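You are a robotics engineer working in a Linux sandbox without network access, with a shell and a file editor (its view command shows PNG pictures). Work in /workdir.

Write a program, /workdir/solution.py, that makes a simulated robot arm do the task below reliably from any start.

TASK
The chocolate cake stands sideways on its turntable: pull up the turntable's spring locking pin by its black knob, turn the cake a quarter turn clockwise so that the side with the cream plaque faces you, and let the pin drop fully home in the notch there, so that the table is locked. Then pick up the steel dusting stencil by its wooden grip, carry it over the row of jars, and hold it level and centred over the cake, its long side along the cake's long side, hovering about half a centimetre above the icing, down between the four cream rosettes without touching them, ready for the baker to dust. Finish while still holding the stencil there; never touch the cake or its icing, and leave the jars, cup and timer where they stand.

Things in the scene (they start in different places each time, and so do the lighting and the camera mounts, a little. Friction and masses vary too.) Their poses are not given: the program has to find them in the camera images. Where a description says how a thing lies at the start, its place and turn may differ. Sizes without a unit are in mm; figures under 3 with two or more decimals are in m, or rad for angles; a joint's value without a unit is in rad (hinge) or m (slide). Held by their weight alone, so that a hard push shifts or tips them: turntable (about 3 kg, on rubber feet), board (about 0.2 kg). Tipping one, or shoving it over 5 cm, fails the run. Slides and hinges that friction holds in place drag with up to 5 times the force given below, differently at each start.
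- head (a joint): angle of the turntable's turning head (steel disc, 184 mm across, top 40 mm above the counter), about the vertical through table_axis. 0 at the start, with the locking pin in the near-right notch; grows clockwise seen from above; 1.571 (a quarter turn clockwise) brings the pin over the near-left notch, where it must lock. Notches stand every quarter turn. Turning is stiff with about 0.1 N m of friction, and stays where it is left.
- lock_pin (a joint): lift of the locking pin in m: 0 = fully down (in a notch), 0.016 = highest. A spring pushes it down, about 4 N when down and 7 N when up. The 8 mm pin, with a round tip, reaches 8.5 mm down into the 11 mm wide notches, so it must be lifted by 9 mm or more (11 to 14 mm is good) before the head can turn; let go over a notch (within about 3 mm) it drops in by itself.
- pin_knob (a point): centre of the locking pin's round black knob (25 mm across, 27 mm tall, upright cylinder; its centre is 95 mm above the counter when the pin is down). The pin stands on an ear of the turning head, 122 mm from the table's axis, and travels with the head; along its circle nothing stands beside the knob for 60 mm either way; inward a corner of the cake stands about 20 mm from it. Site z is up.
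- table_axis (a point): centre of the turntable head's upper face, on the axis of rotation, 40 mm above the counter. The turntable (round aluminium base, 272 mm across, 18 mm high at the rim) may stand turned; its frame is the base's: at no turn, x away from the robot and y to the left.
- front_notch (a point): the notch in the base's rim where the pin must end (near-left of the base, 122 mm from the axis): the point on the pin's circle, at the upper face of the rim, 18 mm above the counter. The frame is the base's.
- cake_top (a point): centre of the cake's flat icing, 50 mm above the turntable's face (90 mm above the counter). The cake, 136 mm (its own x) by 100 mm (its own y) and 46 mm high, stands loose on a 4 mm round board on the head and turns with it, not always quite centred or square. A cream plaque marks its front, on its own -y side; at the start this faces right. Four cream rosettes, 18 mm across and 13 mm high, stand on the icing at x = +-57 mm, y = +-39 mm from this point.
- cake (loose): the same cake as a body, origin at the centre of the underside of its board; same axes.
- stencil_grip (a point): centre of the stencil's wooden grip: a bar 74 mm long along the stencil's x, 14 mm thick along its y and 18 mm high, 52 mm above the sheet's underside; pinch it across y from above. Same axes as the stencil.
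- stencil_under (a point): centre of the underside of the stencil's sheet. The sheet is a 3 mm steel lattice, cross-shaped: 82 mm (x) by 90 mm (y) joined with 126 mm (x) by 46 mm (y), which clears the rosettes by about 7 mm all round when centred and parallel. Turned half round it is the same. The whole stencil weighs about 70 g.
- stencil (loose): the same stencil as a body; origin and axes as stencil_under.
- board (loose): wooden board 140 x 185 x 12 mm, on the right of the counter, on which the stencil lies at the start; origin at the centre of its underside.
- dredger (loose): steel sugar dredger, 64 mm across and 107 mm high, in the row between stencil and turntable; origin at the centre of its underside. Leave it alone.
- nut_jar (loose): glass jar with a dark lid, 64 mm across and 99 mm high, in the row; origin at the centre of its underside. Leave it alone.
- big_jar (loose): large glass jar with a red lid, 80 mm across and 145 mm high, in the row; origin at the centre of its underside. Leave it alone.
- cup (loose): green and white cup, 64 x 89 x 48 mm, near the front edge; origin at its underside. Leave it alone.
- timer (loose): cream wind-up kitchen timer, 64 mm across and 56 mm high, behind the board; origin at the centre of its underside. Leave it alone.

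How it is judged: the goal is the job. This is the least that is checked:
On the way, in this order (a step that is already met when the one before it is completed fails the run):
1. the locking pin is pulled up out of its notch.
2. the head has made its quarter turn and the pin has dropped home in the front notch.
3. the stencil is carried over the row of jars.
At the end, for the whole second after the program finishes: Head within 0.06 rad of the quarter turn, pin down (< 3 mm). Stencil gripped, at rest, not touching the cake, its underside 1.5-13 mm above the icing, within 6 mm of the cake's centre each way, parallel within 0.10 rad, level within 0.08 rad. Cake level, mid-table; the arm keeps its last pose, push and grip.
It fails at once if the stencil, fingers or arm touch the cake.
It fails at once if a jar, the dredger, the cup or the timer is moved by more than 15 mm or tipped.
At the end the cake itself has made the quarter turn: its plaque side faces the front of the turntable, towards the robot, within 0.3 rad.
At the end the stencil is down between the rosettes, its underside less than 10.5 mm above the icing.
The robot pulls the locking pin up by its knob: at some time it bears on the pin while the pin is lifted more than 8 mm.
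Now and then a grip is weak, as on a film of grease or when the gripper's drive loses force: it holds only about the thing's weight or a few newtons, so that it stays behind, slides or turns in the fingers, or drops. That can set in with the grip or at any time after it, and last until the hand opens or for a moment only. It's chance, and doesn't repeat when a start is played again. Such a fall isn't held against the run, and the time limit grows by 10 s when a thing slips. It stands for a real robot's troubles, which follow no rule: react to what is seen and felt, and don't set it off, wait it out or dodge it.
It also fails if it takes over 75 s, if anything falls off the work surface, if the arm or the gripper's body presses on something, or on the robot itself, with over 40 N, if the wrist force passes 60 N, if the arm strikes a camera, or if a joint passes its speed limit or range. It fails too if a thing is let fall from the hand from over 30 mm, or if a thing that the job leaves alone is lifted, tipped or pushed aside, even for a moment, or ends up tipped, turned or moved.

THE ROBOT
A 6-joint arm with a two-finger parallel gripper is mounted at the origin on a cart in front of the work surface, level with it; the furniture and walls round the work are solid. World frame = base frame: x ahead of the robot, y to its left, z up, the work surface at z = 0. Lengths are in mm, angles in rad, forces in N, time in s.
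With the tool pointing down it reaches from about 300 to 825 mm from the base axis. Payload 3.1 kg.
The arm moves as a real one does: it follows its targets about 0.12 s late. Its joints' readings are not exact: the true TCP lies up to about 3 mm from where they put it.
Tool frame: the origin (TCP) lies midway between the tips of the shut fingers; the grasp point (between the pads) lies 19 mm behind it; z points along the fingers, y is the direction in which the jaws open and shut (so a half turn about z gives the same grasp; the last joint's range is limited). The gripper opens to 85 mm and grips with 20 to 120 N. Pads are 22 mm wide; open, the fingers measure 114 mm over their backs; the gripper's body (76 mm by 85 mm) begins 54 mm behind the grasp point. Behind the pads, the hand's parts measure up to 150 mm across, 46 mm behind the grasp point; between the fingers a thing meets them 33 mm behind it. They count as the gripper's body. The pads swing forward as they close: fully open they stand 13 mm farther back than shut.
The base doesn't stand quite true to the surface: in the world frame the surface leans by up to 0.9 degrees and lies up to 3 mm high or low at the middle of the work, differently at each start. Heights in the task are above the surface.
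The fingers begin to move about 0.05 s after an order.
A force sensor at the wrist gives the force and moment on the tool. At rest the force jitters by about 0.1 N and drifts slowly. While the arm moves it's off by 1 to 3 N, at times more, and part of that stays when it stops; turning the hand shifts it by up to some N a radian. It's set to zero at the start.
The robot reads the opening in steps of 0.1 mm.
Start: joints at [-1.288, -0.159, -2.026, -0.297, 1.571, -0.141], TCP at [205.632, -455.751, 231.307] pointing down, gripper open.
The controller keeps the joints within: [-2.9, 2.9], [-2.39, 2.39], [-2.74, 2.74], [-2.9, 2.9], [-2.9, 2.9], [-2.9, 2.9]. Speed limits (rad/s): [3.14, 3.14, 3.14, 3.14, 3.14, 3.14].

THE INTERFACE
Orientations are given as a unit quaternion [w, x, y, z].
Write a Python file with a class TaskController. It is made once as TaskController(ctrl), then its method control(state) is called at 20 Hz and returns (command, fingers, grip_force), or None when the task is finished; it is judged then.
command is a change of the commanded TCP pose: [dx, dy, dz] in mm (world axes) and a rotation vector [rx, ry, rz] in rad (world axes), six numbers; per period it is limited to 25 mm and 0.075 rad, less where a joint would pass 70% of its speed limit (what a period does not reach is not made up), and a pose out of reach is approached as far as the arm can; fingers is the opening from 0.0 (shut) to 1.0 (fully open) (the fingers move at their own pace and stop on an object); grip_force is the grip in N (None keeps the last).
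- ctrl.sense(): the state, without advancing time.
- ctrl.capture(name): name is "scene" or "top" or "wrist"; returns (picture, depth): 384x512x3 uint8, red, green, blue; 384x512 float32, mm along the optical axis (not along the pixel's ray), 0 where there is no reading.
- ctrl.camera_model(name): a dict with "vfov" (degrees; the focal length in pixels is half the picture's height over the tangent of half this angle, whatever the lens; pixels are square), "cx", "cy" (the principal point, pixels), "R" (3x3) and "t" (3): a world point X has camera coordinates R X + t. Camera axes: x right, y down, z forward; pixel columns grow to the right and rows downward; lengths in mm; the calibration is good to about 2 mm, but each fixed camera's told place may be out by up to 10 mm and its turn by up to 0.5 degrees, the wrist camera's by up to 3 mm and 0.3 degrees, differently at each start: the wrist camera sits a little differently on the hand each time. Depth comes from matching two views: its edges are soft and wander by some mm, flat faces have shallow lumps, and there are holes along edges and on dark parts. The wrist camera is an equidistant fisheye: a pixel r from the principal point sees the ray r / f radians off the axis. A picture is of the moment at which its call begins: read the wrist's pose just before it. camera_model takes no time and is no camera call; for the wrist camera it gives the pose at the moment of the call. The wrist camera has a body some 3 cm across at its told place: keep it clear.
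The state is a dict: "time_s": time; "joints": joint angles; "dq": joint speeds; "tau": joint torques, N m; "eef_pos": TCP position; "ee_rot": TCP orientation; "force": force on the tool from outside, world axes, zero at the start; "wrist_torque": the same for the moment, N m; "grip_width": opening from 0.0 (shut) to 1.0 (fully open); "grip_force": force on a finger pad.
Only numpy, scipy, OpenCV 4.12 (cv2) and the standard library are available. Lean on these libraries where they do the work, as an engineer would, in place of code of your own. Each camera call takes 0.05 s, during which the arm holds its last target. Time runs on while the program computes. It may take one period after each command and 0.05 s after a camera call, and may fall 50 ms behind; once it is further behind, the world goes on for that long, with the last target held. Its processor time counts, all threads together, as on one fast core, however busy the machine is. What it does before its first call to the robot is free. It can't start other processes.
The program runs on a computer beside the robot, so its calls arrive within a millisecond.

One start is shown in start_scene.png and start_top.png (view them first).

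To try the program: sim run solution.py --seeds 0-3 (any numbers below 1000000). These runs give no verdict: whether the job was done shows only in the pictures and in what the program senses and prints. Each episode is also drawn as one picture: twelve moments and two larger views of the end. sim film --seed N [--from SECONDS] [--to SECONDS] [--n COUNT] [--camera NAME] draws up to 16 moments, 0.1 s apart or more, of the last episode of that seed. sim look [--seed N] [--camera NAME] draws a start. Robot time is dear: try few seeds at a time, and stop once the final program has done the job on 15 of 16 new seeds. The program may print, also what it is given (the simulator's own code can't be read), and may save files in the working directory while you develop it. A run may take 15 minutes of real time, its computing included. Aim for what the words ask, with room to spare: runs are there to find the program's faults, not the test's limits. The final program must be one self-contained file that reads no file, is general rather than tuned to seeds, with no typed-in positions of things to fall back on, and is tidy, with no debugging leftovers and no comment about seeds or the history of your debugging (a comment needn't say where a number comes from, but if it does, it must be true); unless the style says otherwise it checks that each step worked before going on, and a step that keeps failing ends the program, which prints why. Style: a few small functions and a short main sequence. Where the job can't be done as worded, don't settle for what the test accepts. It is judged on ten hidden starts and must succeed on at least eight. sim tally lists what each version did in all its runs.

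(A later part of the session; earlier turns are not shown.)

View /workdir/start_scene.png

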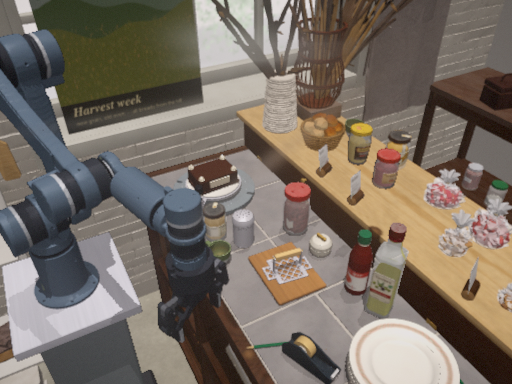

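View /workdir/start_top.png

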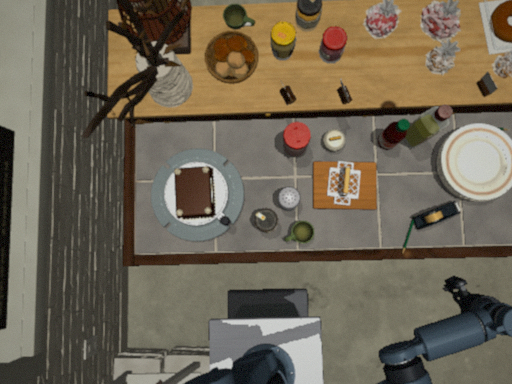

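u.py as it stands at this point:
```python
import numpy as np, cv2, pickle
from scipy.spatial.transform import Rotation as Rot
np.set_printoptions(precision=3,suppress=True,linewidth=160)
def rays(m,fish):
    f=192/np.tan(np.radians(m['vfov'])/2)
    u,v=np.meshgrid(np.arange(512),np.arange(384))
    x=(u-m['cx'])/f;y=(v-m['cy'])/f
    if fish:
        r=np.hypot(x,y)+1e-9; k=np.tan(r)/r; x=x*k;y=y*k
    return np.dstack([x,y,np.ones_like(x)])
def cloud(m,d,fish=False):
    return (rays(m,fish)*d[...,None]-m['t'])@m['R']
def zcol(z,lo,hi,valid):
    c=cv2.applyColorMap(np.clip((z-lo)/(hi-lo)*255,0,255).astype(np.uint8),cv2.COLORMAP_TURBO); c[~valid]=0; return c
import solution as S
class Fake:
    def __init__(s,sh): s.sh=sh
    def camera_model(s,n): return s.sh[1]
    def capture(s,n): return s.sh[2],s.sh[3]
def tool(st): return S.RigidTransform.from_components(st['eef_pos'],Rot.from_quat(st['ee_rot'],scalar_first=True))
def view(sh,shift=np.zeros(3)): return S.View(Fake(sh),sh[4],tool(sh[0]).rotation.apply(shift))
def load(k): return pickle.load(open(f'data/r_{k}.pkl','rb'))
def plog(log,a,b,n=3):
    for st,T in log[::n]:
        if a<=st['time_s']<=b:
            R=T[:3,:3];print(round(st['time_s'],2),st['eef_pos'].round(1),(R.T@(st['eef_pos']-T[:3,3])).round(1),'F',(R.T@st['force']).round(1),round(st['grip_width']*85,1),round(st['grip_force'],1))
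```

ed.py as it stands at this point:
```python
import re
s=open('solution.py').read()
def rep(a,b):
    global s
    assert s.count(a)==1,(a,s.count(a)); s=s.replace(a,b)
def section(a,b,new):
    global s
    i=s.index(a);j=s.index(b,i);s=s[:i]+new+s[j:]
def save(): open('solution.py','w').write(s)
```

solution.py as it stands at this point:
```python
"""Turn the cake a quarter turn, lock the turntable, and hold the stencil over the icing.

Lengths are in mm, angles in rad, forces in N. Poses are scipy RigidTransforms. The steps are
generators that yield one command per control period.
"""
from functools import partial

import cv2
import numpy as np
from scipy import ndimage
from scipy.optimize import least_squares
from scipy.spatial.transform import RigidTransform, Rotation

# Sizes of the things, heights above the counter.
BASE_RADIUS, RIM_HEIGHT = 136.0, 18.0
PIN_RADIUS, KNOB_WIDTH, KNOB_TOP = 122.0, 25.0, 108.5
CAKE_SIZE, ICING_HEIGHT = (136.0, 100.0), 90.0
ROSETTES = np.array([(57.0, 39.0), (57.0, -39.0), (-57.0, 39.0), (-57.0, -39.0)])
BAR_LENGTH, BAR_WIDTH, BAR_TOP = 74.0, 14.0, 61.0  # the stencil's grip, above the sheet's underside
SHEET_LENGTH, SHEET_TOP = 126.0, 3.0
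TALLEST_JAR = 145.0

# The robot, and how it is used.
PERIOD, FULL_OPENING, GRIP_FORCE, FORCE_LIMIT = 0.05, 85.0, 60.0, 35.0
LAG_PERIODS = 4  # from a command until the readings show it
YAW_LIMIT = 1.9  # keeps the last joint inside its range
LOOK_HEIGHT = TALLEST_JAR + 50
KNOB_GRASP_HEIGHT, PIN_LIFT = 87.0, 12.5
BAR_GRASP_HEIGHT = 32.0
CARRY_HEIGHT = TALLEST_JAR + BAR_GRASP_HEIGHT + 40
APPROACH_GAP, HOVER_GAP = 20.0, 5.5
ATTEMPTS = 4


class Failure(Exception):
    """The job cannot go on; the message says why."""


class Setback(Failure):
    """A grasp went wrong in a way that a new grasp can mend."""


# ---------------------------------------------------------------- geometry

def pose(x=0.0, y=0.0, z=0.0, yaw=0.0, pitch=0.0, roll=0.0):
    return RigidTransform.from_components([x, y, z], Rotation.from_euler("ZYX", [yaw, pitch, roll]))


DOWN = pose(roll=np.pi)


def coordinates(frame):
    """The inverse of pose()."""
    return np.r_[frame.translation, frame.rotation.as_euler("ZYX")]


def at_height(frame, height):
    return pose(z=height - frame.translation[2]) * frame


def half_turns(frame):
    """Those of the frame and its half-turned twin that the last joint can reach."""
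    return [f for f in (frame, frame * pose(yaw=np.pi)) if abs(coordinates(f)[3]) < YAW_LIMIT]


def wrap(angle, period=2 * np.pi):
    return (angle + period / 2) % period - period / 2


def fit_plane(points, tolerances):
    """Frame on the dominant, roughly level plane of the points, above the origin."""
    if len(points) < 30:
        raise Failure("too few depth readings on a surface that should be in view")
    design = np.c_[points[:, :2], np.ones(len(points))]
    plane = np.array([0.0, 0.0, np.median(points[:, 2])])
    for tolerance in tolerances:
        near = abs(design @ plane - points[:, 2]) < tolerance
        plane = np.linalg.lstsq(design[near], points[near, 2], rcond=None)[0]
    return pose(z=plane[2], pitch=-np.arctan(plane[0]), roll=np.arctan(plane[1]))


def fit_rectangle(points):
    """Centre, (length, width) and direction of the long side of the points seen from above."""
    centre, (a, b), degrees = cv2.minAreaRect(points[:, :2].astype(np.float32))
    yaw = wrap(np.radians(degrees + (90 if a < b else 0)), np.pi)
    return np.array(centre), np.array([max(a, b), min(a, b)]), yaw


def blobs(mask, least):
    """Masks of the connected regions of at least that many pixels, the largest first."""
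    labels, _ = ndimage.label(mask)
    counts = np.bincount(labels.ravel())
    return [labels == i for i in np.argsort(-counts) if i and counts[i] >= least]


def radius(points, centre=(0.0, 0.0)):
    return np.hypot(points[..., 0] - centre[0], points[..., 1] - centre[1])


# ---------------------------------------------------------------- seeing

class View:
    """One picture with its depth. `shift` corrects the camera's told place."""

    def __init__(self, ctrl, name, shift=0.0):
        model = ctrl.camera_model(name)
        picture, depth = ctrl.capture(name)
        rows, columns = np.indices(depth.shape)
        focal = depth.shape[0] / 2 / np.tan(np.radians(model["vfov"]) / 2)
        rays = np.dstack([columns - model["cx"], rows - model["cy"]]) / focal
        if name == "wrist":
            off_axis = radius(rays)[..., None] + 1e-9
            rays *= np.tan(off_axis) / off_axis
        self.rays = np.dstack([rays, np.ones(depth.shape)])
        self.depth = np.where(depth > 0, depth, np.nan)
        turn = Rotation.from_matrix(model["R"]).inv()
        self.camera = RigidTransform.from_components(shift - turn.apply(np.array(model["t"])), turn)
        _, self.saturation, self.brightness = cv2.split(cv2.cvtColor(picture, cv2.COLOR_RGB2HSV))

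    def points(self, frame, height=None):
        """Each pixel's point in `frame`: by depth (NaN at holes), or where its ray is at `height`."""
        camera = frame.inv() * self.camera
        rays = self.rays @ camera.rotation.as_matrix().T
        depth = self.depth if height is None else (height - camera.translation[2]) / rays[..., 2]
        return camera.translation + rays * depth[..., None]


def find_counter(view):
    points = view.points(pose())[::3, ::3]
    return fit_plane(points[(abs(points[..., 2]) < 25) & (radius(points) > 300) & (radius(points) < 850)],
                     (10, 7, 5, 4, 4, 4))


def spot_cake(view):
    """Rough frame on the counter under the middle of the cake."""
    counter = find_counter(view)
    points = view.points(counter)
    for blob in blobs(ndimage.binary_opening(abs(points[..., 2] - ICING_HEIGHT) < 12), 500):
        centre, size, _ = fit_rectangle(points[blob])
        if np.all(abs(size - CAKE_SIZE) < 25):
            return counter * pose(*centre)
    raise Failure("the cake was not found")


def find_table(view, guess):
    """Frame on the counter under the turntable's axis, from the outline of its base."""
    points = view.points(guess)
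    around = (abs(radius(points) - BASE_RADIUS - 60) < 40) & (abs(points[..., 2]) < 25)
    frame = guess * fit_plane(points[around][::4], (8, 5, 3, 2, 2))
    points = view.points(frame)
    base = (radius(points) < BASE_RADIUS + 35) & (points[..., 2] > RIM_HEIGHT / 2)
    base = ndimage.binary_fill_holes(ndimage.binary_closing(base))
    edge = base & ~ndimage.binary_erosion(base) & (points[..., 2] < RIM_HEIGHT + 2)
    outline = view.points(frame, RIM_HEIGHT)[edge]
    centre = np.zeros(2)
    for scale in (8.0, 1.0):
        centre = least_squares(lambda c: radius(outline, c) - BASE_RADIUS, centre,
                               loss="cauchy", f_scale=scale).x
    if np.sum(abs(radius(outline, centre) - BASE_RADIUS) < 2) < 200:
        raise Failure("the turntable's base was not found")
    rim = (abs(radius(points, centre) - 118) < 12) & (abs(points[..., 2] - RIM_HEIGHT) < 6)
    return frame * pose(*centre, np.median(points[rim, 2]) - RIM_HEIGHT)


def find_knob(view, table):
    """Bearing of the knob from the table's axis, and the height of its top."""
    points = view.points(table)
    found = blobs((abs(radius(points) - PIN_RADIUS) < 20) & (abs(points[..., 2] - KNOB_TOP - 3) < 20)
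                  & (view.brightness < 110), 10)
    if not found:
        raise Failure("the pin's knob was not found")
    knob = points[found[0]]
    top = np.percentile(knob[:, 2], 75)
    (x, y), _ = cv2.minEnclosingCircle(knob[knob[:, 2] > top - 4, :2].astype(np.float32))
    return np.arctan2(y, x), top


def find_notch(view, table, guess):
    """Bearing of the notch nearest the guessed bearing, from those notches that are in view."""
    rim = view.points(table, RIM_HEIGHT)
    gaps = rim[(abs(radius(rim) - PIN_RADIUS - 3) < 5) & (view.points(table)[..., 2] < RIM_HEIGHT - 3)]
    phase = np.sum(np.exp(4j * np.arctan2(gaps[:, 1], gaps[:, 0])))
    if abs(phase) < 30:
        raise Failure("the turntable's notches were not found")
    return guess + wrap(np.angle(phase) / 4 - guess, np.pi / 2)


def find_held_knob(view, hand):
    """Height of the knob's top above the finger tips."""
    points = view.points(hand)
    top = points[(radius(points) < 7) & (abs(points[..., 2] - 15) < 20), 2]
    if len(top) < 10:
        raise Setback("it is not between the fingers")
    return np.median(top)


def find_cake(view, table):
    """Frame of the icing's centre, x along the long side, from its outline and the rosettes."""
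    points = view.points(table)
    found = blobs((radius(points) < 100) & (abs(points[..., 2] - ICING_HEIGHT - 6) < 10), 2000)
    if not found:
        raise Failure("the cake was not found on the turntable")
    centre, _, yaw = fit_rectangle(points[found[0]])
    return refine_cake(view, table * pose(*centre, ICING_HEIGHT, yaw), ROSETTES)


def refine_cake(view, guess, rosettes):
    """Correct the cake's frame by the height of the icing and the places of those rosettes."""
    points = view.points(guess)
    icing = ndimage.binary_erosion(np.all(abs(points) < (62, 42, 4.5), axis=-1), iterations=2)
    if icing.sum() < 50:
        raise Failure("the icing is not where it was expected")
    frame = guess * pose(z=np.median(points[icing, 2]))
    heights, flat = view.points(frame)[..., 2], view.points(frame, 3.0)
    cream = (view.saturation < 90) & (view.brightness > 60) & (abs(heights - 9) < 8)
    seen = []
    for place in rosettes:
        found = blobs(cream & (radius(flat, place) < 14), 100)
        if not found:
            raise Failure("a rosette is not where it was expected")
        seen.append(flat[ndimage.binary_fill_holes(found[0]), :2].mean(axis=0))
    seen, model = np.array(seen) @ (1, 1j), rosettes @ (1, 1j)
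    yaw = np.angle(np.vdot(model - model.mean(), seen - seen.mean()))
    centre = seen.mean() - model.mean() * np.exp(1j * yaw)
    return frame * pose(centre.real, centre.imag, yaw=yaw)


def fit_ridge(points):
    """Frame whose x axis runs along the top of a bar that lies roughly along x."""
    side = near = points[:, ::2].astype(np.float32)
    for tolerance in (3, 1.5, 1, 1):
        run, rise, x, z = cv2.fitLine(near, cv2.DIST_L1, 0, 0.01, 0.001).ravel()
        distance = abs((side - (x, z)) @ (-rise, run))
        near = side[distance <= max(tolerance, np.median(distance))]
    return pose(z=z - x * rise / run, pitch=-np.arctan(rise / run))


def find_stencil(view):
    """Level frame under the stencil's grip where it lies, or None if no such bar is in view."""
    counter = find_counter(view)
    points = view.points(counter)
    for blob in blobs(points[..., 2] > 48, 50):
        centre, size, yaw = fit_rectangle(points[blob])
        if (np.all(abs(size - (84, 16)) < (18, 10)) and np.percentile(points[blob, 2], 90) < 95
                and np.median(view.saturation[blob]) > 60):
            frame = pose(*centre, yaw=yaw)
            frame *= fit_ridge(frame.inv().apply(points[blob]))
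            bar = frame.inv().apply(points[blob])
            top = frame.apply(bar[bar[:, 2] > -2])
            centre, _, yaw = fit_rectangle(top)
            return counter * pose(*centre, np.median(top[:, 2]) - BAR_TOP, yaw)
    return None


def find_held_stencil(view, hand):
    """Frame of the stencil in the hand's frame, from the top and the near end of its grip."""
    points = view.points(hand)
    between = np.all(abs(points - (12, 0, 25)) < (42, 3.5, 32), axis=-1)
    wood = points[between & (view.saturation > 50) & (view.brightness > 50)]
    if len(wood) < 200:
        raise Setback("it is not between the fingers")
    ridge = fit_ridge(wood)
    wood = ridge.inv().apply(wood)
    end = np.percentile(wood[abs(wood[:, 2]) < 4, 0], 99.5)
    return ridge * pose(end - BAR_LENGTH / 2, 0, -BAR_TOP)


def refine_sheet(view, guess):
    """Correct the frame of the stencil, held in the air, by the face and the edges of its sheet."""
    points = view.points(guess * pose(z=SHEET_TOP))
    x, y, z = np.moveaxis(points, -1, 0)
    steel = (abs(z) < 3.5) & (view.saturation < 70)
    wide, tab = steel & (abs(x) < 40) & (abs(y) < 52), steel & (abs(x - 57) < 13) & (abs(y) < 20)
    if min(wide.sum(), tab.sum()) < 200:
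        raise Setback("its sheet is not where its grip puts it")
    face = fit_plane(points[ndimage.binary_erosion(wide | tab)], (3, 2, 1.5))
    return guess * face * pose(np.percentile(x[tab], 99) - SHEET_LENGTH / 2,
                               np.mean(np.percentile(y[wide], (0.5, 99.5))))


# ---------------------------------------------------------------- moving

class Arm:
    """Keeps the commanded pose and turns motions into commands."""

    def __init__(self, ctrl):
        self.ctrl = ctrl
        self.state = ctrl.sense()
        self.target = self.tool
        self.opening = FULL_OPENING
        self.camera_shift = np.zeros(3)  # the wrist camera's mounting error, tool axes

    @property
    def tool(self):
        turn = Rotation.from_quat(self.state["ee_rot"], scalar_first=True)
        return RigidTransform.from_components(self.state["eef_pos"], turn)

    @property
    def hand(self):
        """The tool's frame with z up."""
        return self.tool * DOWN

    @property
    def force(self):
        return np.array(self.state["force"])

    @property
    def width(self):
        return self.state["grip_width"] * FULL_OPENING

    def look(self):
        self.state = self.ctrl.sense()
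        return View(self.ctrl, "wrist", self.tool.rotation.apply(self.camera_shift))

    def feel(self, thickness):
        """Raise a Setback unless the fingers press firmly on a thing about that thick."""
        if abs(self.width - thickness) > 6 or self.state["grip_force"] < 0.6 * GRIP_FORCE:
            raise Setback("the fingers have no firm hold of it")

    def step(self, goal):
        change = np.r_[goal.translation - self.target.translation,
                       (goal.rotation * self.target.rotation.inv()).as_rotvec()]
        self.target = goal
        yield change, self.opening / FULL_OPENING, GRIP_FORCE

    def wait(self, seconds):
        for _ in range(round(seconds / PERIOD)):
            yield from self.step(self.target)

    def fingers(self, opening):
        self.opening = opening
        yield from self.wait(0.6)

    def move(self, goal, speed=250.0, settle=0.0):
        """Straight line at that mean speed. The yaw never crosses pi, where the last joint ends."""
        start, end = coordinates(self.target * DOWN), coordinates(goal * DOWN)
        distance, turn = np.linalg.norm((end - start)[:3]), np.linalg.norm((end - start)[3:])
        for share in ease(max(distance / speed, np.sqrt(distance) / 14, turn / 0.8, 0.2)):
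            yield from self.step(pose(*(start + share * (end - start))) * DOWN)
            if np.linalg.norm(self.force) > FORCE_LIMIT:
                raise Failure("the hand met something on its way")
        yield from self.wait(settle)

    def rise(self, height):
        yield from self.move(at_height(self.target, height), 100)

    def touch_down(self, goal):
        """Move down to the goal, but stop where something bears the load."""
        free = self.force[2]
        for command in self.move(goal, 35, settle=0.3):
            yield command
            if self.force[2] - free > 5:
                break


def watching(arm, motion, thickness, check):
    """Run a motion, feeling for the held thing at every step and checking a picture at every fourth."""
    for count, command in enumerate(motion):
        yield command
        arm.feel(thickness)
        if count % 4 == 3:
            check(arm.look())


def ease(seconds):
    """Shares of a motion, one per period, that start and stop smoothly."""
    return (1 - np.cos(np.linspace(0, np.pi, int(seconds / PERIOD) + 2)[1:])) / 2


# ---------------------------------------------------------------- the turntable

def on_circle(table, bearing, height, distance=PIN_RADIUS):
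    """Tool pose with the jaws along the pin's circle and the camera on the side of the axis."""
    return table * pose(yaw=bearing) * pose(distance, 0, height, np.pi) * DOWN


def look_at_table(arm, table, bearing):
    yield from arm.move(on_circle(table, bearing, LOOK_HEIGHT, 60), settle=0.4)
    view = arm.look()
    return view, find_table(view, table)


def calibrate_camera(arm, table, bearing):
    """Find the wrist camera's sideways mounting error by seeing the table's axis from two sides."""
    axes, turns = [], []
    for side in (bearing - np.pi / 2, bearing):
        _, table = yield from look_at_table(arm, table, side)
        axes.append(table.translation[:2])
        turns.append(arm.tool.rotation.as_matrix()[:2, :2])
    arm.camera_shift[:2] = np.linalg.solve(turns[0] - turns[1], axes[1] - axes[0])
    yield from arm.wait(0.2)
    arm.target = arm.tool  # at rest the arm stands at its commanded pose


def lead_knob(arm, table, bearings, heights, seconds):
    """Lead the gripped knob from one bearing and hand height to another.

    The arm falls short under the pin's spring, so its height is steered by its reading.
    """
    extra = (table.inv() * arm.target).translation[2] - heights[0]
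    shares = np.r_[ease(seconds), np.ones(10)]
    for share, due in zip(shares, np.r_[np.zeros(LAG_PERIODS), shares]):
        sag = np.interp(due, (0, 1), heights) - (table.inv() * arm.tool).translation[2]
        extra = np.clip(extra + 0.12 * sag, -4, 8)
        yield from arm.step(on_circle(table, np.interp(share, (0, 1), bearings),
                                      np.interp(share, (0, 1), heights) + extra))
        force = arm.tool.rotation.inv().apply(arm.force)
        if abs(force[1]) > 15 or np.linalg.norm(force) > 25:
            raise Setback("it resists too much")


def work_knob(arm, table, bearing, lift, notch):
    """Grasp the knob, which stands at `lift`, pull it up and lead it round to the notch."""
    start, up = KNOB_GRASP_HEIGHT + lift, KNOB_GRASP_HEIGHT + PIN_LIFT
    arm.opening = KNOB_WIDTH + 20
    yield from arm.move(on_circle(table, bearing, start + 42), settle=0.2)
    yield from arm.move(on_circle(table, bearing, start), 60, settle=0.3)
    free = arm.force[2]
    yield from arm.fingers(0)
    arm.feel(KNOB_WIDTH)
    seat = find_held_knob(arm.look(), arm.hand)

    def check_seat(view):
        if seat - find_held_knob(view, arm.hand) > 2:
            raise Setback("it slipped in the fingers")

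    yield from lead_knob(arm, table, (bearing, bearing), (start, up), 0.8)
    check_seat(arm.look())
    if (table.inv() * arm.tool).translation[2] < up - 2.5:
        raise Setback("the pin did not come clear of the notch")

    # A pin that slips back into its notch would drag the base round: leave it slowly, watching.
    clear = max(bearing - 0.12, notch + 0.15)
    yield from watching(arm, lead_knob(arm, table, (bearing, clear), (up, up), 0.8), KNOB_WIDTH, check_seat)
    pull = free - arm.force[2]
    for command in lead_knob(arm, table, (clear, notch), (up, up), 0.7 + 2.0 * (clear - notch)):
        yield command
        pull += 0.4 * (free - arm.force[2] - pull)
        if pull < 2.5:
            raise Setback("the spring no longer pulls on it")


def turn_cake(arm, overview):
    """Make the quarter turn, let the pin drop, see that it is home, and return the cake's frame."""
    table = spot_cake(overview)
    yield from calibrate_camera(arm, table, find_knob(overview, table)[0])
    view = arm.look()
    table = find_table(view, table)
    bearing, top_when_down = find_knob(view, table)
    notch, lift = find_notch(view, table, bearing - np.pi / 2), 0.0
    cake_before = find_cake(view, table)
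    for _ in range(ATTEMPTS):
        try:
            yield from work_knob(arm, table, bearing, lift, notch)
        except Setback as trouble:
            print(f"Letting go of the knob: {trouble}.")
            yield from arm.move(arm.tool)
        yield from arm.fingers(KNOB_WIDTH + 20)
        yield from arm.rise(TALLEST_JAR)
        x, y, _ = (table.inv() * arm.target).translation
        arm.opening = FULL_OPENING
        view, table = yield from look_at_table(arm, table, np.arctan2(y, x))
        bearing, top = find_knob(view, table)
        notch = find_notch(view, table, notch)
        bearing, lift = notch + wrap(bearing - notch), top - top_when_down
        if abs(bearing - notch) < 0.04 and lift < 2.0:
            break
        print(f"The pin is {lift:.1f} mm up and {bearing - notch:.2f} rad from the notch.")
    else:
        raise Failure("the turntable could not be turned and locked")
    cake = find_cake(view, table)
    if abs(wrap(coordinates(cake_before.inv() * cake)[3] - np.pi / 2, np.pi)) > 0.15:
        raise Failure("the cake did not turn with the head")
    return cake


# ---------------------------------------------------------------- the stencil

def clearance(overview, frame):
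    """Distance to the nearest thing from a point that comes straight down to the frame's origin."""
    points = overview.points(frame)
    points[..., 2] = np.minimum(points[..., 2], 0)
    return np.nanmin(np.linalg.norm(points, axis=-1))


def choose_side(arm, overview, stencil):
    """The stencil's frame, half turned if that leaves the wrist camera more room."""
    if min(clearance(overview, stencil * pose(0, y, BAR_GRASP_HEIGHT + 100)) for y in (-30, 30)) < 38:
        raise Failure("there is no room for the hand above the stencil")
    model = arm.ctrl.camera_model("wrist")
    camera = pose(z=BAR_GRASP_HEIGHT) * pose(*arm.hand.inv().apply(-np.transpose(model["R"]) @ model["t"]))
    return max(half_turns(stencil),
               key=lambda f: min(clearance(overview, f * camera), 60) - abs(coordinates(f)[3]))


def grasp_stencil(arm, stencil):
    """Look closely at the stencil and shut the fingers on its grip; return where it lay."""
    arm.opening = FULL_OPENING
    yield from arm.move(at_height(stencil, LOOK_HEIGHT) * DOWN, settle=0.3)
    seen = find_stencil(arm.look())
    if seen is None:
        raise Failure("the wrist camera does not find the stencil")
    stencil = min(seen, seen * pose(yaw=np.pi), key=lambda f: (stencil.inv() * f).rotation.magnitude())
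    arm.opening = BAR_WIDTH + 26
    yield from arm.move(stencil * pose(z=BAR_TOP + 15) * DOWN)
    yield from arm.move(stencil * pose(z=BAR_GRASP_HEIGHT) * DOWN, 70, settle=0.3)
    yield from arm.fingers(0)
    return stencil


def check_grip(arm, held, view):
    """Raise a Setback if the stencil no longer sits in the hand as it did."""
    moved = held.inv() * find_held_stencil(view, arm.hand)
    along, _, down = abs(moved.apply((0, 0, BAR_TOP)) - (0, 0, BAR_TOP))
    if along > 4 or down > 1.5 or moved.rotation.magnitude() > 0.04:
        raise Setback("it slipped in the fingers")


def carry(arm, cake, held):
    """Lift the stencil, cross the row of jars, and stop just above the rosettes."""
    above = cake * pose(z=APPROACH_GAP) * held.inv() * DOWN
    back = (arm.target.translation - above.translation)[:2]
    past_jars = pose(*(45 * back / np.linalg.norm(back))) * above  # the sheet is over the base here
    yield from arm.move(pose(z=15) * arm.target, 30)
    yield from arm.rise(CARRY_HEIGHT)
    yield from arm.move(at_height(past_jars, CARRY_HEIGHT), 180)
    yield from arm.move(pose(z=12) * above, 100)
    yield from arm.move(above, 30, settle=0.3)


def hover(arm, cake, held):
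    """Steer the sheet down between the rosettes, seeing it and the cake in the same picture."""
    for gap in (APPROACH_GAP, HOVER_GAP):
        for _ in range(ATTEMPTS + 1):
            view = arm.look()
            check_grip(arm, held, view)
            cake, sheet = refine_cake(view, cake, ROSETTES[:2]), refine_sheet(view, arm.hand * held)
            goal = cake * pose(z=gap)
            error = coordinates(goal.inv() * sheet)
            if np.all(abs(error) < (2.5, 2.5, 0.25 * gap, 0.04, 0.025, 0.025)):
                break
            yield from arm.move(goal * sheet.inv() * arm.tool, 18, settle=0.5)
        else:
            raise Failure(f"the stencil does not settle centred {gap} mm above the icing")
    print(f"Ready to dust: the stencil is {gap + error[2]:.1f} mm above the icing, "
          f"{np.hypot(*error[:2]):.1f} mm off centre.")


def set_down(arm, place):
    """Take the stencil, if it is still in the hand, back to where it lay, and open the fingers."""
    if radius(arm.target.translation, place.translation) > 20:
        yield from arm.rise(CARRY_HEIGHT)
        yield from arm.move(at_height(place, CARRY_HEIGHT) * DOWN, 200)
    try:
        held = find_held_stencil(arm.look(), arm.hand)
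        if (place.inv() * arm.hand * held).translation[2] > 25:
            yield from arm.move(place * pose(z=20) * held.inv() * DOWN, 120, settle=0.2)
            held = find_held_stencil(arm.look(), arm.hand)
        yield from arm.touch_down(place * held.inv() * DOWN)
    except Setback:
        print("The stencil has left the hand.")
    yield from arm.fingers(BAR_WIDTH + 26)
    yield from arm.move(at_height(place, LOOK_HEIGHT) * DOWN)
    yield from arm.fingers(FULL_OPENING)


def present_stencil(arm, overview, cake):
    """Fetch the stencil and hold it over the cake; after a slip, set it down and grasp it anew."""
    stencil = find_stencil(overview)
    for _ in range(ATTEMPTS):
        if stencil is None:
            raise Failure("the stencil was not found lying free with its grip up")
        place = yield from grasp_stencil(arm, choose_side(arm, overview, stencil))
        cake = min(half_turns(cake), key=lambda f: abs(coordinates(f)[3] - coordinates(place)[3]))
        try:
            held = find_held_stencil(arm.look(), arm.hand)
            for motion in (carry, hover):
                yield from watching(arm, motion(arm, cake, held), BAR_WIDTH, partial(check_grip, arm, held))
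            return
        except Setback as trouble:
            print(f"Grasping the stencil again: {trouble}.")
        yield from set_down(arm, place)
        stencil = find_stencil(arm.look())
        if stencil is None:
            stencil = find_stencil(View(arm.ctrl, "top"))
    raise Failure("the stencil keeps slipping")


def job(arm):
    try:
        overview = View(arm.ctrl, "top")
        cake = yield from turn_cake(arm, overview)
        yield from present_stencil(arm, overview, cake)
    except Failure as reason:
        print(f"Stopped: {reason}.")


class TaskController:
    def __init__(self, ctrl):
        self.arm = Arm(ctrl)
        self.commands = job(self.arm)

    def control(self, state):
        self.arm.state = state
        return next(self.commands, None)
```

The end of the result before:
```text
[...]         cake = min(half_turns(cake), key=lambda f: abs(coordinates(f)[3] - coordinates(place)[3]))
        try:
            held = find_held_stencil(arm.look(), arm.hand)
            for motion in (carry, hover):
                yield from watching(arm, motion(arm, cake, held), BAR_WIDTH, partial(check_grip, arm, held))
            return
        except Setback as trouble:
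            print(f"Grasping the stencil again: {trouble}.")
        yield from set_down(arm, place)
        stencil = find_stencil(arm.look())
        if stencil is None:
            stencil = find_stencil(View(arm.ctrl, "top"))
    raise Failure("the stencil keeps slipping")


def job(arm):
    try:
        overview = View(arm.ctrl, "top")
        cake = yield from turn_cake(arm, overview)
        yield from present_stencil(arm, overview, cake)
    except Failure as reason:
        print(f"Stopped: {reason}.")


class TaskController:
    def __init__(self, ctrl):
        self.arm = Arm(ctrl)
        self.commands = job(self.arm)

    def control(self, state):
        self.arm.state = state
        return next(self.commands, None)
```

```bash
cd /workdir; sim film --seed 12 --from 34.4 --to 37.4 --n 16 --camera wrist; python3 -c "
from u import *
sh,log,shift=load(32636)
plog(log,34.3,37,2)"; cp $(ls -t pics/*.png|head -1) m.png
```

View /workdir/m.png

```text
picture: /workdir/pics/part_0_12.png
34.36 [509.7 -85.9 217.5] [-22.8  17.5  -0.4] F [ 5.2 -4.3  0.2] 12.8 61.4
34.46 [510.4 -74.6 217.5] [-38.   24.4  -0.4] F [-2.5  1.4 -0.1] 12.8 61.4
34.61 [515.  -30.3 217.4] [-12.5   6.8  -0.4] F [ 8.8 -4.2 -0. ] 14.2 0.1
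34.71 [515.5 -19.1 217.4] [-3.3  0.4 -0.4] F [ 0.6  1.  -0.3] 1.2 0.0
34.81 [515.7 -11.6 217.4] [ 2.8 -4.  -0.4] F [ 2.4 -1.4 -0.2] 0.0 0.0
34.91 [515.6 -14.7 217.2] [ 3.  -4.  -0.2] F [-0.1 -0.1 -0.9] 0.0 0.0
35.01 [515.5 -16.6 216.3] [ 9.5 -8.2  0.6] F [ 0.1 -0.6 -0.3] 0.0 0.0
35.11 [515.3 -19.8 216.3] [ 19.5 -15.5   0.6] F [-0.3  0.2  0. ] 0.0 0.0
35.21 [514.7 -32.1 216.2] [ 25.9 -21.1   0.6] F [ 0.1 -1.   0.7] 0.0 0.0
35.31 [513.2 -50.4 216.3] [ 30.2 -26.7   0.5] F [-0.7  0.  -0.1] 0.0 0.0
35.41 [510.5 -73.1 216.3] [ 32.2 -32.8   0.4] F [ 0.2 -0.  -0.6] 0.0 0.0
35.51 [507.2 -99.4 216. ] [ 32.2 -38.4   0.7] F [-0.2  0.2 -0.3] 0.0 0.0
35.61 [ 504.  -128.4  216. ] [ 30.5 -42.2   0.6] F [ 1.   1.  -0.1] 0.0 0.0
35.71 [ 500.5 -158.8  215.9] [ 27.3 -44.3   0.7] F [-1.4 -0.  -1.1] 0.0 0.0
35.81 [ 496.9 -189.5  215.7] [ 23.  -44.    0.9] F [0.  1.2 0.2] 0.0 0.0
35.91 [ 493.4 -219.2  215.6] [ 18.3 -41.2   1. ] F [-0.3  0.2  0.5] 0.0 0.0
36.01 [ 489.8 -247.3  215.5] [ 13.1 -35.3   1.1] F [-0.7 -0.8  0.7] 0.0 0.0
36.11 [ 485.5 -273.8  215.6] [  6.7 -25.7   1.1] F [0.5 1.5 0.3] 0.0 0.0
36.21 [ 482.6 -293.6  215.9] [  2.1 -16.1   0.9] F [ 0.7 -0.  -1.1] 0.0 0.0
36.31 [ 481.8 -306.4  216.5] [-0.3 -6.9  0.4] F [0.2 0.5 0.1] 0.0 0.0
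36.46 [ 482.4 -313.2  217. ] [-1.1 -0.1 -0.1] F [-0.4 -0.1 -0.3] 0.0 0.0
36.56 [ 482.7 -313.2  217.1] [-0.7 -0.1 -0.1] F [-0.1 -0.1 -0.2] 13.2 0.0
36.66 [ 482.8 -312.9  216.9] [-0.7 -0.3  0.1] F [-0.1 -0.1 -0.4] 28.2 0.0
36.76 [ 482.8 -312.9  216.9] [-0.6 -0.4  0.1] F [ 0.1 -0.1 -0.4] 39.7 0.0
36.86 [ 482.8 -312.8  216.8] [-0.6 -0.5  0.2] F [-0.2 -0.  -0.3] 40.0 0.0
36.96 [ 482.8 -312.7  216.8] [-0.6 -0.5  0.2] F [-0.1 -0.1 -0.3] 40.0 0.0
```

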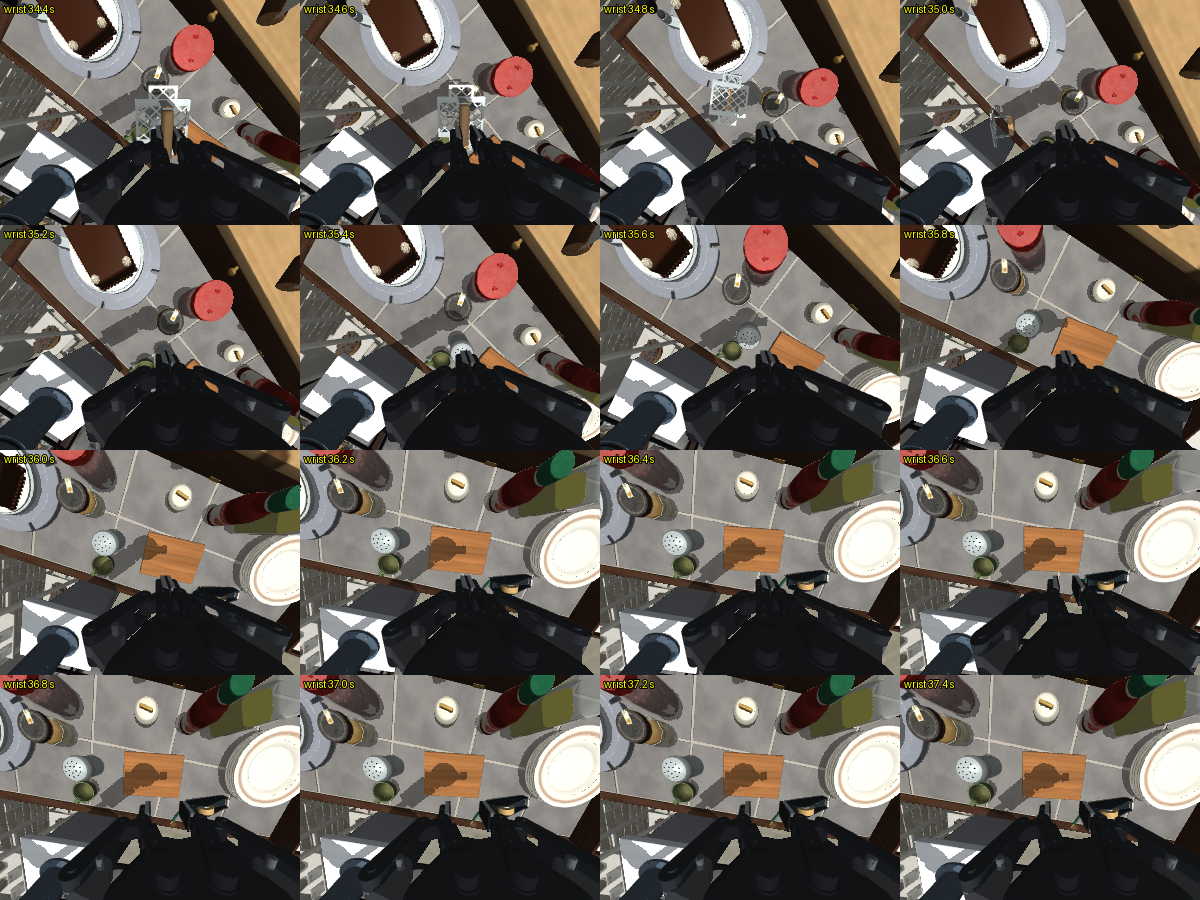

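```bash
cd /workdir; cat > e7.py <<'E'
from ed import *
section('def watching','def ease','''def watching(arm, motion, thickness, check):
    """Run a motion, feeling for the held thing at every step and checking pictures of it.

    A picture halts the arm for a period, so pictures are taken only while it moves slowly.
    """
    for count, command in enumerate(motion):
        yield command
        arm.feel(thickness)
        if count % 3 == 2 and np.linalg.norm(arm.stride) < 2:
            check(arm.look())


''')
section('    def step(self','    def wait','''    def step(self, goal):
        turn = (goal.rotation * self.target.rotation.inv()).as_rotvec()
        self.stride, self.target = goal.translation - self.target.translation, goal
        yield np.r_[self.stride, turn], self.opening / FULL_OPENING, GRIP_FORCE

    def brake(self):
        """Come gently to rest from a motion that was broken off."""
        for stride in np.linspace(self.stride, 0, int(np.linalg.norm(self.stride) / 2.5) + 2)[1:]:
            yield from self.step(pose(*stride) * self.target)

''')
rep("        self.opening = FULL_OPENING\n        self.camera","        self.stride = np.zeros(3)  # the last period's change of place\n        self.opening = FULL_OPENING\n        self.camera")
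rep("    if radius(arm.target.translation, place.translation) > 20:","    yield from arm.brake()\n    if radius(arm.target.translation, place.translation) > 20:")
rep("view.brightness < 110","view.brightness < 140")
section('def work_knob','# ---------------------------------------------------------------- the stencil','''def check_seat(arm, seat, view):
    """Raise a Setback if the knob has slid down in the fingers."""
    if seat - find_held_knob(view, arm.hand) > 2:
        raise Setback("it slipped in the fingers")


def unlock(arm, table, bearings, heights):
    """Grip the knob, pull the pin, and lead it a little way from where it stood."""
    yield from arm.fingers(0)
    arm.feel(KNOB_WIDTH)
    check = partial(check_seat, arm, find_held_knob(arm.look(), arm.hand))
    yield from lead_knob(arm, table, (bearings[0], bearings[0]), heights, 0.8)
    check(arm.look())
    if (table.inv() * arm.tool).translation[2] < heights[1] - 2.5:
        raise Setback("the pin did not come clear of the notch")
    # A pin that slips back into its notch would drag the base round: leave it slowly, watching.
    yield from watching(arm, lead_knob(arm, table, bearings, (heights[1], heights[1]), 0.8), KNOB_WIDTH, check)


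def work_knob(arm, table, bearing, lift, notch):
    """Take the knob, which stands at `lift`, pull it up and lead it round to the notch."""
    start, up = KNOB_GRASP_HEIGHT + lift, KNOB_GRASP_HEIGHT + PIN_LIFT
    clear = max(bearing - 0.12, notch + 0.15)
    arm.opening = KNOB_WIDTH + 20
    yield from arm.move(on_circle(table, bearing, start + 42), settle=0.2)
    yield from arm.move(on_circle(table, bearing, start), 60, settle=0.3)
    free = arm.force[2]
    yield from unlock(arm, table, (bearing, clear), (start, up))
    pull = free - arm.force[2]
    for command in lead_knob(arm, table, (clear, notch), (up, up), 0.7 + 2.0 * (clear - notch)):
        yield command
        pull += 0.4 * (free - arm.force[2] - pull)
        if pull < 2.5:
            raise Setback("the spring no longer pulls on it")


def release_knob(arm, table):
    """Let the pin drop, draw back and look at the table."""
    yield from arm.fingers(KNOB_WIDTH + 20)
    yield from arm.rise(TALLEST_JAR)
    x, y, _ = (table.inv() * arm.target).translation
    arm.opening = FULL_OPENING
    return (yield from look_at_table(arm, table, np.arctan2(y, x)))


def turn_cake(arm, table):
    """Make the quarter turn, see that the pin is home, and return the cake's frame."""
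    view = arm.look()
    table = find_table(view, table)
    bearing, top_when_down = find_knob(view, table)
    notch, lift = find_notch(view, table, bearing - np.pi / 2), 0.0
    cake_before = find_cake(view, table)
    for _ in range(ATTEMPTS):
        try:
            yield from work_knob(arm, table, bearing, lift, notch)
        except Setback as trouble:
            print(f"Letting go of the knob: {trouble}.")
            yield from arm.move(arm.tool)
        view, table = yield from release_knob(arm, table)
        bearing, top = find_knob(view, table)
        notch = find_notch(view, table, notch)
        bearing, lift = notch + wrap(bearing - notch), top - top_when_down
        print(f"The pin is {lift:.1f} mm up and {bearing - notch:.3f} rad from the front notch.")
        if abs(bearing - notch) < 0.04 and lift < 2.0:
            break
    else:
        raise Failure("the turntable could not be turned and locked")
    cake = find_cake(view, table)
    if abs(wrap(coordinates(cake_before.inv() * cake)[3] - np.pi / 2, np.pi)) > 0.25:
        raise Failure("the cake has not made a quarter turn")
    return cake


''')
rep('''        cake = yield from turn_cake(arm, overview)
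''','''        table = spot_cake(overview)
        yield from calibrate_camera(arm, table, find_knob(overview, table)[0])
        cake = yield from turn_cake(arm, table)
''')
save()
E
python3 e7.py
(cat solution.py rec.txt; echo "FAULTS=[('bar',1.9,18,99),('bar',4.6,13.9,1)]"; cat inj.txt) > devB.py
sim run devB.py --seeds 16
```

```text
seed 16: ran (54.01 s, 0.51 s of it while the program computed)
  peaks (forces smoothed over 0.04 s; joint_speed as a share of its limit): {'wrist_N': 12.96, 'joint_speed': 0.65}
  printed:
    The pin is 0.0 mm up and 0.010 rad from the front notch.
      [18.3] find_stencil [ 463.444 -179.999   16.868    0.942    0.01    -0.006]
      [20.5] find_stencil [ 472.502 -172.333   19.686    0.929    0.011   -0.009]
      [22.94] SETBACK the fingers have no firm hold of it
    [[  22.842    0.826   28.745    0.006  472.534 -172.079   51.833]]
    Grasping the stencil again: the fingers have no firm hold of it.
      [25.7] find_stencil [ 472.902 -172.176   19.666    0.931    0.011   -0.009]
      [26.3] find_stencil [ 473.181 -171.772   19.765    0.922    0.011   -0.009]
      [28.79] SETBACK the fingers have no firm hold of it
    [[  22.842    0.826   28.745    0.006  472.534 -172.079   51.833]
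     [  22.992    0.835   28.752    0.004  472.531 -172.09    51.837]
     [  28.692   -0.517   28.625    0.     473.445 -170.92    51.94 ]]
    Grasping the stencil again: the fingers have no firm hold of it.
      [31.5] find_stencil [ 473.97  -172.366   19.783    0.894    0.011   -0.009]
      [32.2] find_stencil [ 473.723 -172.811   19.738    0.926    0.011   -0.009]
      INJECT 36.15 bar [ 473.515 -172.331  136.699]
      [36.25] SETBACK the fingers have no firm hold of it
    [[  28.842   -0.428   28.717    0.006  473.412 -170.904   51.904]
     [  34.55    -0.127   28.545    0.003  474.054 -172.019   52.008]
     [  34.75    -0.161   28.602    0.006  474.049 -172.02    52.006]
     [  35.1     -0.139   28.573    0.006  470.814 -170.857   58.082]
     [  35.3     -0.049   28.602    0.005  472.414 -171.748   64.661]]
    Grasping the stencil again: the fingers have no firm hold of it.
      [36.40] SETBACK it is not between the fingers
    [[  28.842   -0.428   28.717    0.006  473.412 -170.904   51.904]
     [  34.55    -0.127   28.545    0.003  474.054 -172.019   52.008]
     [  34.75    -0.161   28.602    0.006  474.049 -172.02    52.006]
     [  35.1     -0.139   28.573    0.006  470.814 -170.857   58.082]
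     [  35.3     -0.049   28.602    0.005  472.414 -171.748   64.661]]
    The stencil has left the hand.
      [38.0] find_stencil [ 456.634 -162.338   19.688    0.919    0.011   -0.009]
      [38.8] find_stencil [ 456.476 -161.514   19.803    0.915    0.011   -0.009]
      INJECT 45.35 bar [481.932  99.714 218.433]
      [45.45] SETBACK the fingers have no firm hold of it
    [[  41.3     -0.069   28.57     0.008  456.772 -160.674   52.037]
     [  41.65     0.148   28.537    0.004  453.491 -159.511   58.183]
     [  41.85    -0.079   28.563    0.002  455.294 -160.45    64.872]
     [  43.4      0.022   28.626    0.008  456.323 -160.994  214.77 ]
     [  43.6     -0.11    28.565    0.005  456.069 -160.863  216.521]]
    Grasping the stencil again: the fingers have no firm hold of it.
      [52.6] find_stencil [ 457.235 -161.943   19.862    0.909    0.011   -0.009]
    Stopped: the stencil keeps slipping.
      rec 18836 shift [2.013 0.216 0.   ] held ptp [1.351 0.225 0.007]
seed 16 drawn, picture: /workdir/pics/film_28_16.png
1 run
```

```bash
cd /workdir; python3 -c "
from u import *
sh,log,shift=load(18836)
plog(log,22.2,24.1,1);print();plog(log,28.1,29.9,1);print();plog(log,34,35,2);print();plog(log,45.2,46.2,1)
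print(max((abs(s['dq']).max(),s['time_s']) for s,_ in log))"
```

```text
22.24 [ 472.6 -172.1   52. ] [-0.1  0.3 -0.3] F [ 0.5 -0.  -0.3] 40.0 0.0
22.29 [ 472.6 -172.1   51.9] [-0.1  0.2 -0.2] F [ 0.4 -0.2 -0.3] 40.0 0.0
22.34 [ 472.6 -172.1   51.9] [-0.1  0.2 -0.2] F [ 0.4 -0.1 -0.2] 34.1 0.0
22.39 [ 472.5 -172.1   51.8] [-0.1  0.1 -0.2] F [ 0.2 -0.1 -0. ] 26.8 0.0
22.44 [ 472.5 -172.1   51.8] [-0.1  0.1 -0.1] F [ 0.2 -0.2 -0. ] 19.3 0.0
22.49 [ 472.6 -172.1   52. ] [-0.1  0.3 -0.3] F [0.3 1.9 0.2] 12.9 62.1
22.54 [ 472.6 -172.1   52. ] [-0.1  0.3 -0.3] F [ 0.6  0.2 -2.2] 12.9 61.6
22.59 [ 472.6 -172.1   52. ] [-0.1  0.3 -0.3] F [ 0.4  0.2 -1.6] 12.9 61.2
22.64 [ 472.6 -172.1   52. ] [-0.1  0.3 -0.3] F [ 0.4  0.1 -1.3] 12.9 61.2
22.69 [ 472.6 -172.1   52. ] [-0.1  0.3 -0.3] F [ 0.3  0.2 -1.2] 12.9 61.2
22.74 [ 472.6 -172.1   52. ] [-0.1  0.3 -0.3] F [ 0.4  0.1 -1.2] 12.9 61.2
22.79 [ 472.5 -172.1   51.8] [-0.1  0.1 -0.1] F [ 0.4 -0.1 -0.1] 13.8 11.0
22.84 [ 472.5 -172.1   51.8] [-0.1  0.1  0.2] F [ 0.4 -0.   0.2] 13.9 3.4
22.94 [ 472.5 -172.1   51.8] [-0.1  0.1  0.2] F [ 0.3 -0.1  0.2] 13.9 2.7
22.99 [ 472.5 -172.1   51.8] [-0.1  0.2  0.2] F [ 0.3 -0.2  0.2] 13.9 2.6
23.09 [ 472.6 -171.8   51.8] [0.4 0.1 0.2] F [ 0.3 -0.   0.1] 13.9 2.6
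23.14 [ 472.6 -171.8   51.8] [0.6 0.1 0.1] F [ 0.4 -0.   0.1] 13.9 2.6
23.19 [ 472.6 -171.8   51.8] [0.8 0.1 0.1] F [ 0.3 -0.2  0. ] 13.9 2.6
23.24 [ 472.6 -171.6   51.7] [ 1.  -0.1  0.2] F [-0.   0.3 -0.7] 13.9 2.5
23.29 [ 472.4 -171.1   51.4] [ 1.3 -0.6  0.6] F [ 0.2  0.4 -0.4] 13.9 2.3
23.34 [ 472.3 -170.8   51.2] [ 1.4 -0.8  0.7] F [ 0.1  0.4 -0.3] 13.9 2.3
23.39 [ 472.3 -170.7   51.1] [ 1.6 -0.9  0.8] F [ 0.3  0.5 -0.4] 13.9 2.3
23.44 [ 472.3 -170.6   51.1] [ 1.6 -0.9  0.8] F [ 0.2  0.3 -0.4] 13.9 2.3
23.49 [ 472.3 -170.6   51.1] [ 1.6 -1.   0.8] F [ 0.6 -0.1 -0.1] 13.9 2.3
23.54 [ 472.2 -170.8   51.1] [ 1.4 -0.9  0.9] F [ 0.3  0.1 -0.1] 13.9 2.2
23.59 [ 472.1 -171.1   51.1] [ 1.1 -0.8  0.9] F [ 0.4  0.1 -0.2] 13.9 2.2
23.64 [ 472.  -171.3   51.1] [ 0.9 -0.7  0.8] F [ 0.5  0.1 -0.1] 13.9 2.6
23.69 [ 471.9 -171.6   51.1] [ 0.6 -0.7  0.8] F [ 0.3  0.3 -0.2] 19.7 0.0
23.74 [ 471.8 -171.7   51.1] [ 0.4 -0.6  0.9] F [ 0.4 -0.  -0.2] 27.1 0.0
23.79 [ 471.8 -171.9   51.1] [ 0.3 -0.6  0.9] F [ 0.4 -0.2 -0.2] 34.6 0.0
23.84 [ 471.8 -172.    51.1] [ 0.2 -0.5  0.8] F [ 0.5  0.  -0.3] 39.7 0.0
23.89 [ 471.7 -172.1   51.1] [ 0.1 -0.5  0.9] F [ 0.5  0.  -0.2] 40.0 0.0
23.94 [ 471.7 -172.2   51.1] [ 0.  -0.5  0.9] F [ 0.5 -0.1 -0.1] 40.0 0.0
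23.99 [ 471.7 -172.2   51.1] [-0.  -0.5  0.9] F [ 0.3 -0.1 -0.2] 40.0 0.0
24.04 [ 471.7 -172.2   51.1] [-0.1 -0.5  0.9] F [ 0.3 -0.  -0.1] 40.0 0.0
24.09 [ 471.7 -172.2   51.1] [-0.1 -0.5  0.9] F [ 0.5 -0.  -0.1] 40.0 0.0

28.14 [ 473.5 -171.    52. ] [ 0.5  0.  -0.3] F [ 0.2  0.  -0.1] 40.0 0.0
28.19 [ 473.4 -171.    52. ] [ 0.5 -0.  -0.2] F [ 0.2 -0.  -0.1] 34.1 0.0
28.24 [ 473.4 -170.9   51.9] [ 0.5 -0.1 -0.2] F [ 0.3 -0.  -0. ] 26.8 0.0
28.29 [ 473.3 -170.9   51.9] [ 0.4 -0.1 -0.1] F [ 0.3 -0.2 -0.2] 19.3 0.0
28.34 [ 473.5 -170.9   52.1] [ 0.5  0.  -0.3] F [0.9 2.2 0. ] 12.9 62.2
28.39 [ 473.5 -170.9   52. ] [ 0.5  0.  -0.2] F [ 0.6  0.  -2.6] 12.9 61.7
28.44 [ 473.5 -171.    52. ] [ 0.5  0.1 -0.3] F [ 0.3  0.1 -1.5] 12.9 61.3
28.49 [ 473.5 -171.    52. ] [ 0.5  0.  -0.3] F [ 0.2  0.1 -1.3] 12.9 61.3
28.54 [ 473.5 -171.    52. ] [ 0.5  0.  -0.3] F [ 0.3  0.2 -1.2] 12.9 61.3
28.59 [ 473.5 -171.    52. ] [ 0.5  0.1 -0.3] F [ 0.3  0.2 -1.1] 12.9 61.3
28.64 [ 473.5 -171.    52. ] [ 0.5  0.1 -0.3] F [ 0.2  0.1 -1.3] 12.9 61.3
28.69 [ 473.4 -170.9   51.9] [ 0.5 -0.   0.1] F [ 0.2  0.3 -0.8] 13.5 26.0
28.79 [ 473.4 -170.9   51.9] [ 0.5 -0.1  0.2] F [ 0.3 -0.1  0.1] 13.8 8.0
28.84 [ 473.4 -170.9   51.9] [ 0.4 -0.1  0.2] F [ 0.3 -0.2  0.1] 13.8 7.8
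28.94 [ 473.4 -170.9   51.9] [ 0.3 -0.1  0.1] F [ 0.3 -0.   0.1] 13.8 7.7
28.99 [ 473.4 -170.9   51.9] [ 0.1 -0.   0.1] F [ 0.6 -0.1  0.1] 13.8 7.7
29.04 [ 473.3 -171.2   51.9] [-0.4  0.   0.1] F [ 0.3 -0.3  0.2] 13.8 7.7
29.09 [ 473.2 -171.5   51.9] [-0.7  0.1  0.1] F [ 0.2 -0.4  0.1] 13.8 7.7
29.14 [ 473.1 -171.5   51.8] [-0.7  0.   0.2] F [ 0.2 -0.  -1.1] 13.8 7.7
29.19 [ 473.1 -171.3   51.7] [-0.6 -0.1  0.4] F [ 0.4 -0.1 -1.2] 13.8 7.7
29.24 [ 473.4 -171.3   52. ] [-0.4  0.1  0. ] F [ 0.8  1.3 -2.6] 12.8 61.7
29.29 [ 473.2 -171.1   51.8] [-0.4 -0.1  0.3] F [ 0.9  0.1 -2.2] 12.8 62.1
29.34 [ 473.3 -171.1   51.8] [-0.4 -0.   0.3] F [ 0.3 -0.5 -2. ] 12.8 62.2
29.39 [ 473.3 -171.1   51.8] [-0.4 -0.   0.3] F [ 0.1 -0.1 -1.9] 12.8 62.2
29.44 [ 473.3 -171.1   51.8] [-0.4 -0.   0.3] F [-0.  -0.4 -2.4] 12.8 62.2
29.49 [ 473.3 -171.1   51.8] [-0.4 -0.   0.3] F [-0.2 -0.5 -2.3] 12.8 62.2
29.54 [ 473.1 -170.8   51.4] [-0.2 -0.4  0.6] F [ 0.5 -0.5  0.7] 18.7 0.0
29.59 [ 473.1 -170.8   51.5] [-0.2 -0.3  0.5] F [ 0.1 -0.1 -0.3] 26.1 0.0
29.64 [ 473.  -170.7   51.4] [-0.2 -0.5  0.6] F [ 0.3 -0.4 -0. ] 33.5 0.0
29.69 [ 473.1 -170.8   51.5] [-0.2 -0.4  0.5] F [ 0.2 -0.1 -0.4] 39.4 0.0
29.74 [ 473.1 -170.7   51.4] [-0.2 -0.4  0.6] F [ 0.3 -0.3 -0. ] 40.0 0.0
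29.79 [ 473.1 -170.8   51.5] [-0.2 -0.4  0.6] F [ 0.4 -0.1 -0.2] 40.0 0.0
29.84 [ 473.1 -170.8   51.4] [-0.2 -0.4  0.6] F [ 0.3 -0.3 -0.2] 40.0 0.0
29.89 [ 473.1 -170.8   51.5] [-0.2 -0.4  0.6] F [ 0.4 -0.2 -0.2] 40.0 0.0

34.05 [ 474.  -172.    51.9] [ 0.5 -0.  -0.2] F [ 0.2 -0.3 -0.1] 34.1 0.0
34.15 [ 473.9 -171.9   51.8] [ 0.5 -0.1 -0.1] F [ 0.3 -0.3 -0.1] 19.3 0.0
34.25 [ 474. -172.   52.] [ 0.5  0.  -0.2] F [ 0.5 -0.1 -2.7] 12.8 62.0
34.35 [ 474.1 -172.    52. ] [ 0.5  0.1 -0.3] F [ 0.2 -0.1 -1.4] 12.8 61.6
34.45 [ 474.1 -172.    52. ] [ 0.5  0.1 -0.3] F [ 0.3  0.1 -1.4] 12.8 61.6
34.55 [ 474.1 -172.    52. ] [0.5 0.1 0. ] F [ 0.3 -0.  -1.3] 12.8 61.6
34.7 [ 474.1 -172.    52. ] [0.5 0.  2.3] F [ 0.2 -0.1 -1.4] 12.8 61.6
34.85 [ 473.8 -171.9   52. ] [ 0.5 -0.3  6.2] F [ 0.3  0.4 -2.5] 12.8 61.7
34.95 [ 472.1 -171.1   52.6] [ 0.1 -2.1  9.7] F [ 0.1 -0.7  1.1] 12.8 61.2

45.2 [479.1  72.4 218.4] [15.6 27.2 -1.2] F [-0.8 -0.4  0.4] 12.8 61.1
45.25 [480.1  81.8 218.4] [16.3 25.5 -1.2] F [0.2 0.  0.4] 12.8 61.1
45.3 [481.   90.9 218.4] [16.7 23.7 -1.2] F [0.6 1.3 0.3] 12.8 61.1
45.35 [481.9  99.7 218.4] [16.8 21.9 -1.2] F [-0.5  1.   1.2] 12.8 61.1
45.4 [482.8 108.1 218.4] [16.7 20.  -1.2] F [ 0.  -0.1  2. ] 12.8 61.1
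45.45 [483.6 116.1 218.4] [14.4 17.5 -1.2] F [-1.3 -0.3  0.4] 13.9 2.8
45.5 [484.4 123.7 218.4] [10.8 13.7 -1.3] F [-0.7  0.3  0.7] 12.9 60.6
45.55 [484.9 130.6 218.4] [ 6.   8.7 -1.3] F [-0.9  0.6  0.5] 12.9 60.6
45.6 [484.9 136.7 218.4] [ 1.5  4.6 -1.4] F [-0.4 -0.2  1. ] 12.9 60.6
45.65 [484.5 141.9 218.4] [-2.7  1.4 -1.4] F [-1.1 -0.3  2. ] 12.9 60.7
45.7 [484.8 143.9 218.4] [-4.  -0.1 -1.5] F [-0.4 -0.6  0.8] 12.9 60.8
45.75 [485.8 141.8 218.2] [-1.8  0.5 -1.2] F [0.2 0.2 1. ] 12.9 60.8
45.8 [486.4 140.6 217.9] [-0.4  0.9 -0.9] F [0.1 0.1 0.6] 12.9 60.8
45.85 [486.9 139.6 217.7] [ 0.4  0.9 -0.7] F [ 0.  -0.   0.8] 12.9 60.8
45.9 [487.3 138.8 217.5] [ 0.4  0.3 -0.4] F [-0.1  0.2  1. ] 12.9 60.8
45.95 [487.5 138.4 217.3] [-0.4 -1.  -0.3] F [0.4 0.1 1.2] 12.9 60.8
46.0 [487.4 138.5 217.3] [-2.3 -3.2 -0.4] F [-0.3 -0.   1.2] 12.9 60.8
46.05 [487.6 138.4 217.5] [-4.2 -5.9 -0.5] F [-0.5  0.   1.2] 12.9 60.8
46.1 [487.7 137.8 217.4] [-6.1 -8.9 -0.5] F [-0.5 -0.2  0.7] 12.9 60.8
46.15 [488.  136.5 217.6] [ -7.7 -12.2  -0.7] F [-0.3  0.3  1. ] 12.9 60.8
46.2 [488.2 134.6 218.6] [ -8.9 -15.7  -1.7] F [-0.8 -0.6 -0.1] 12.9 60.8
(np.float64(2.0456187751330117), 19.4417)
```

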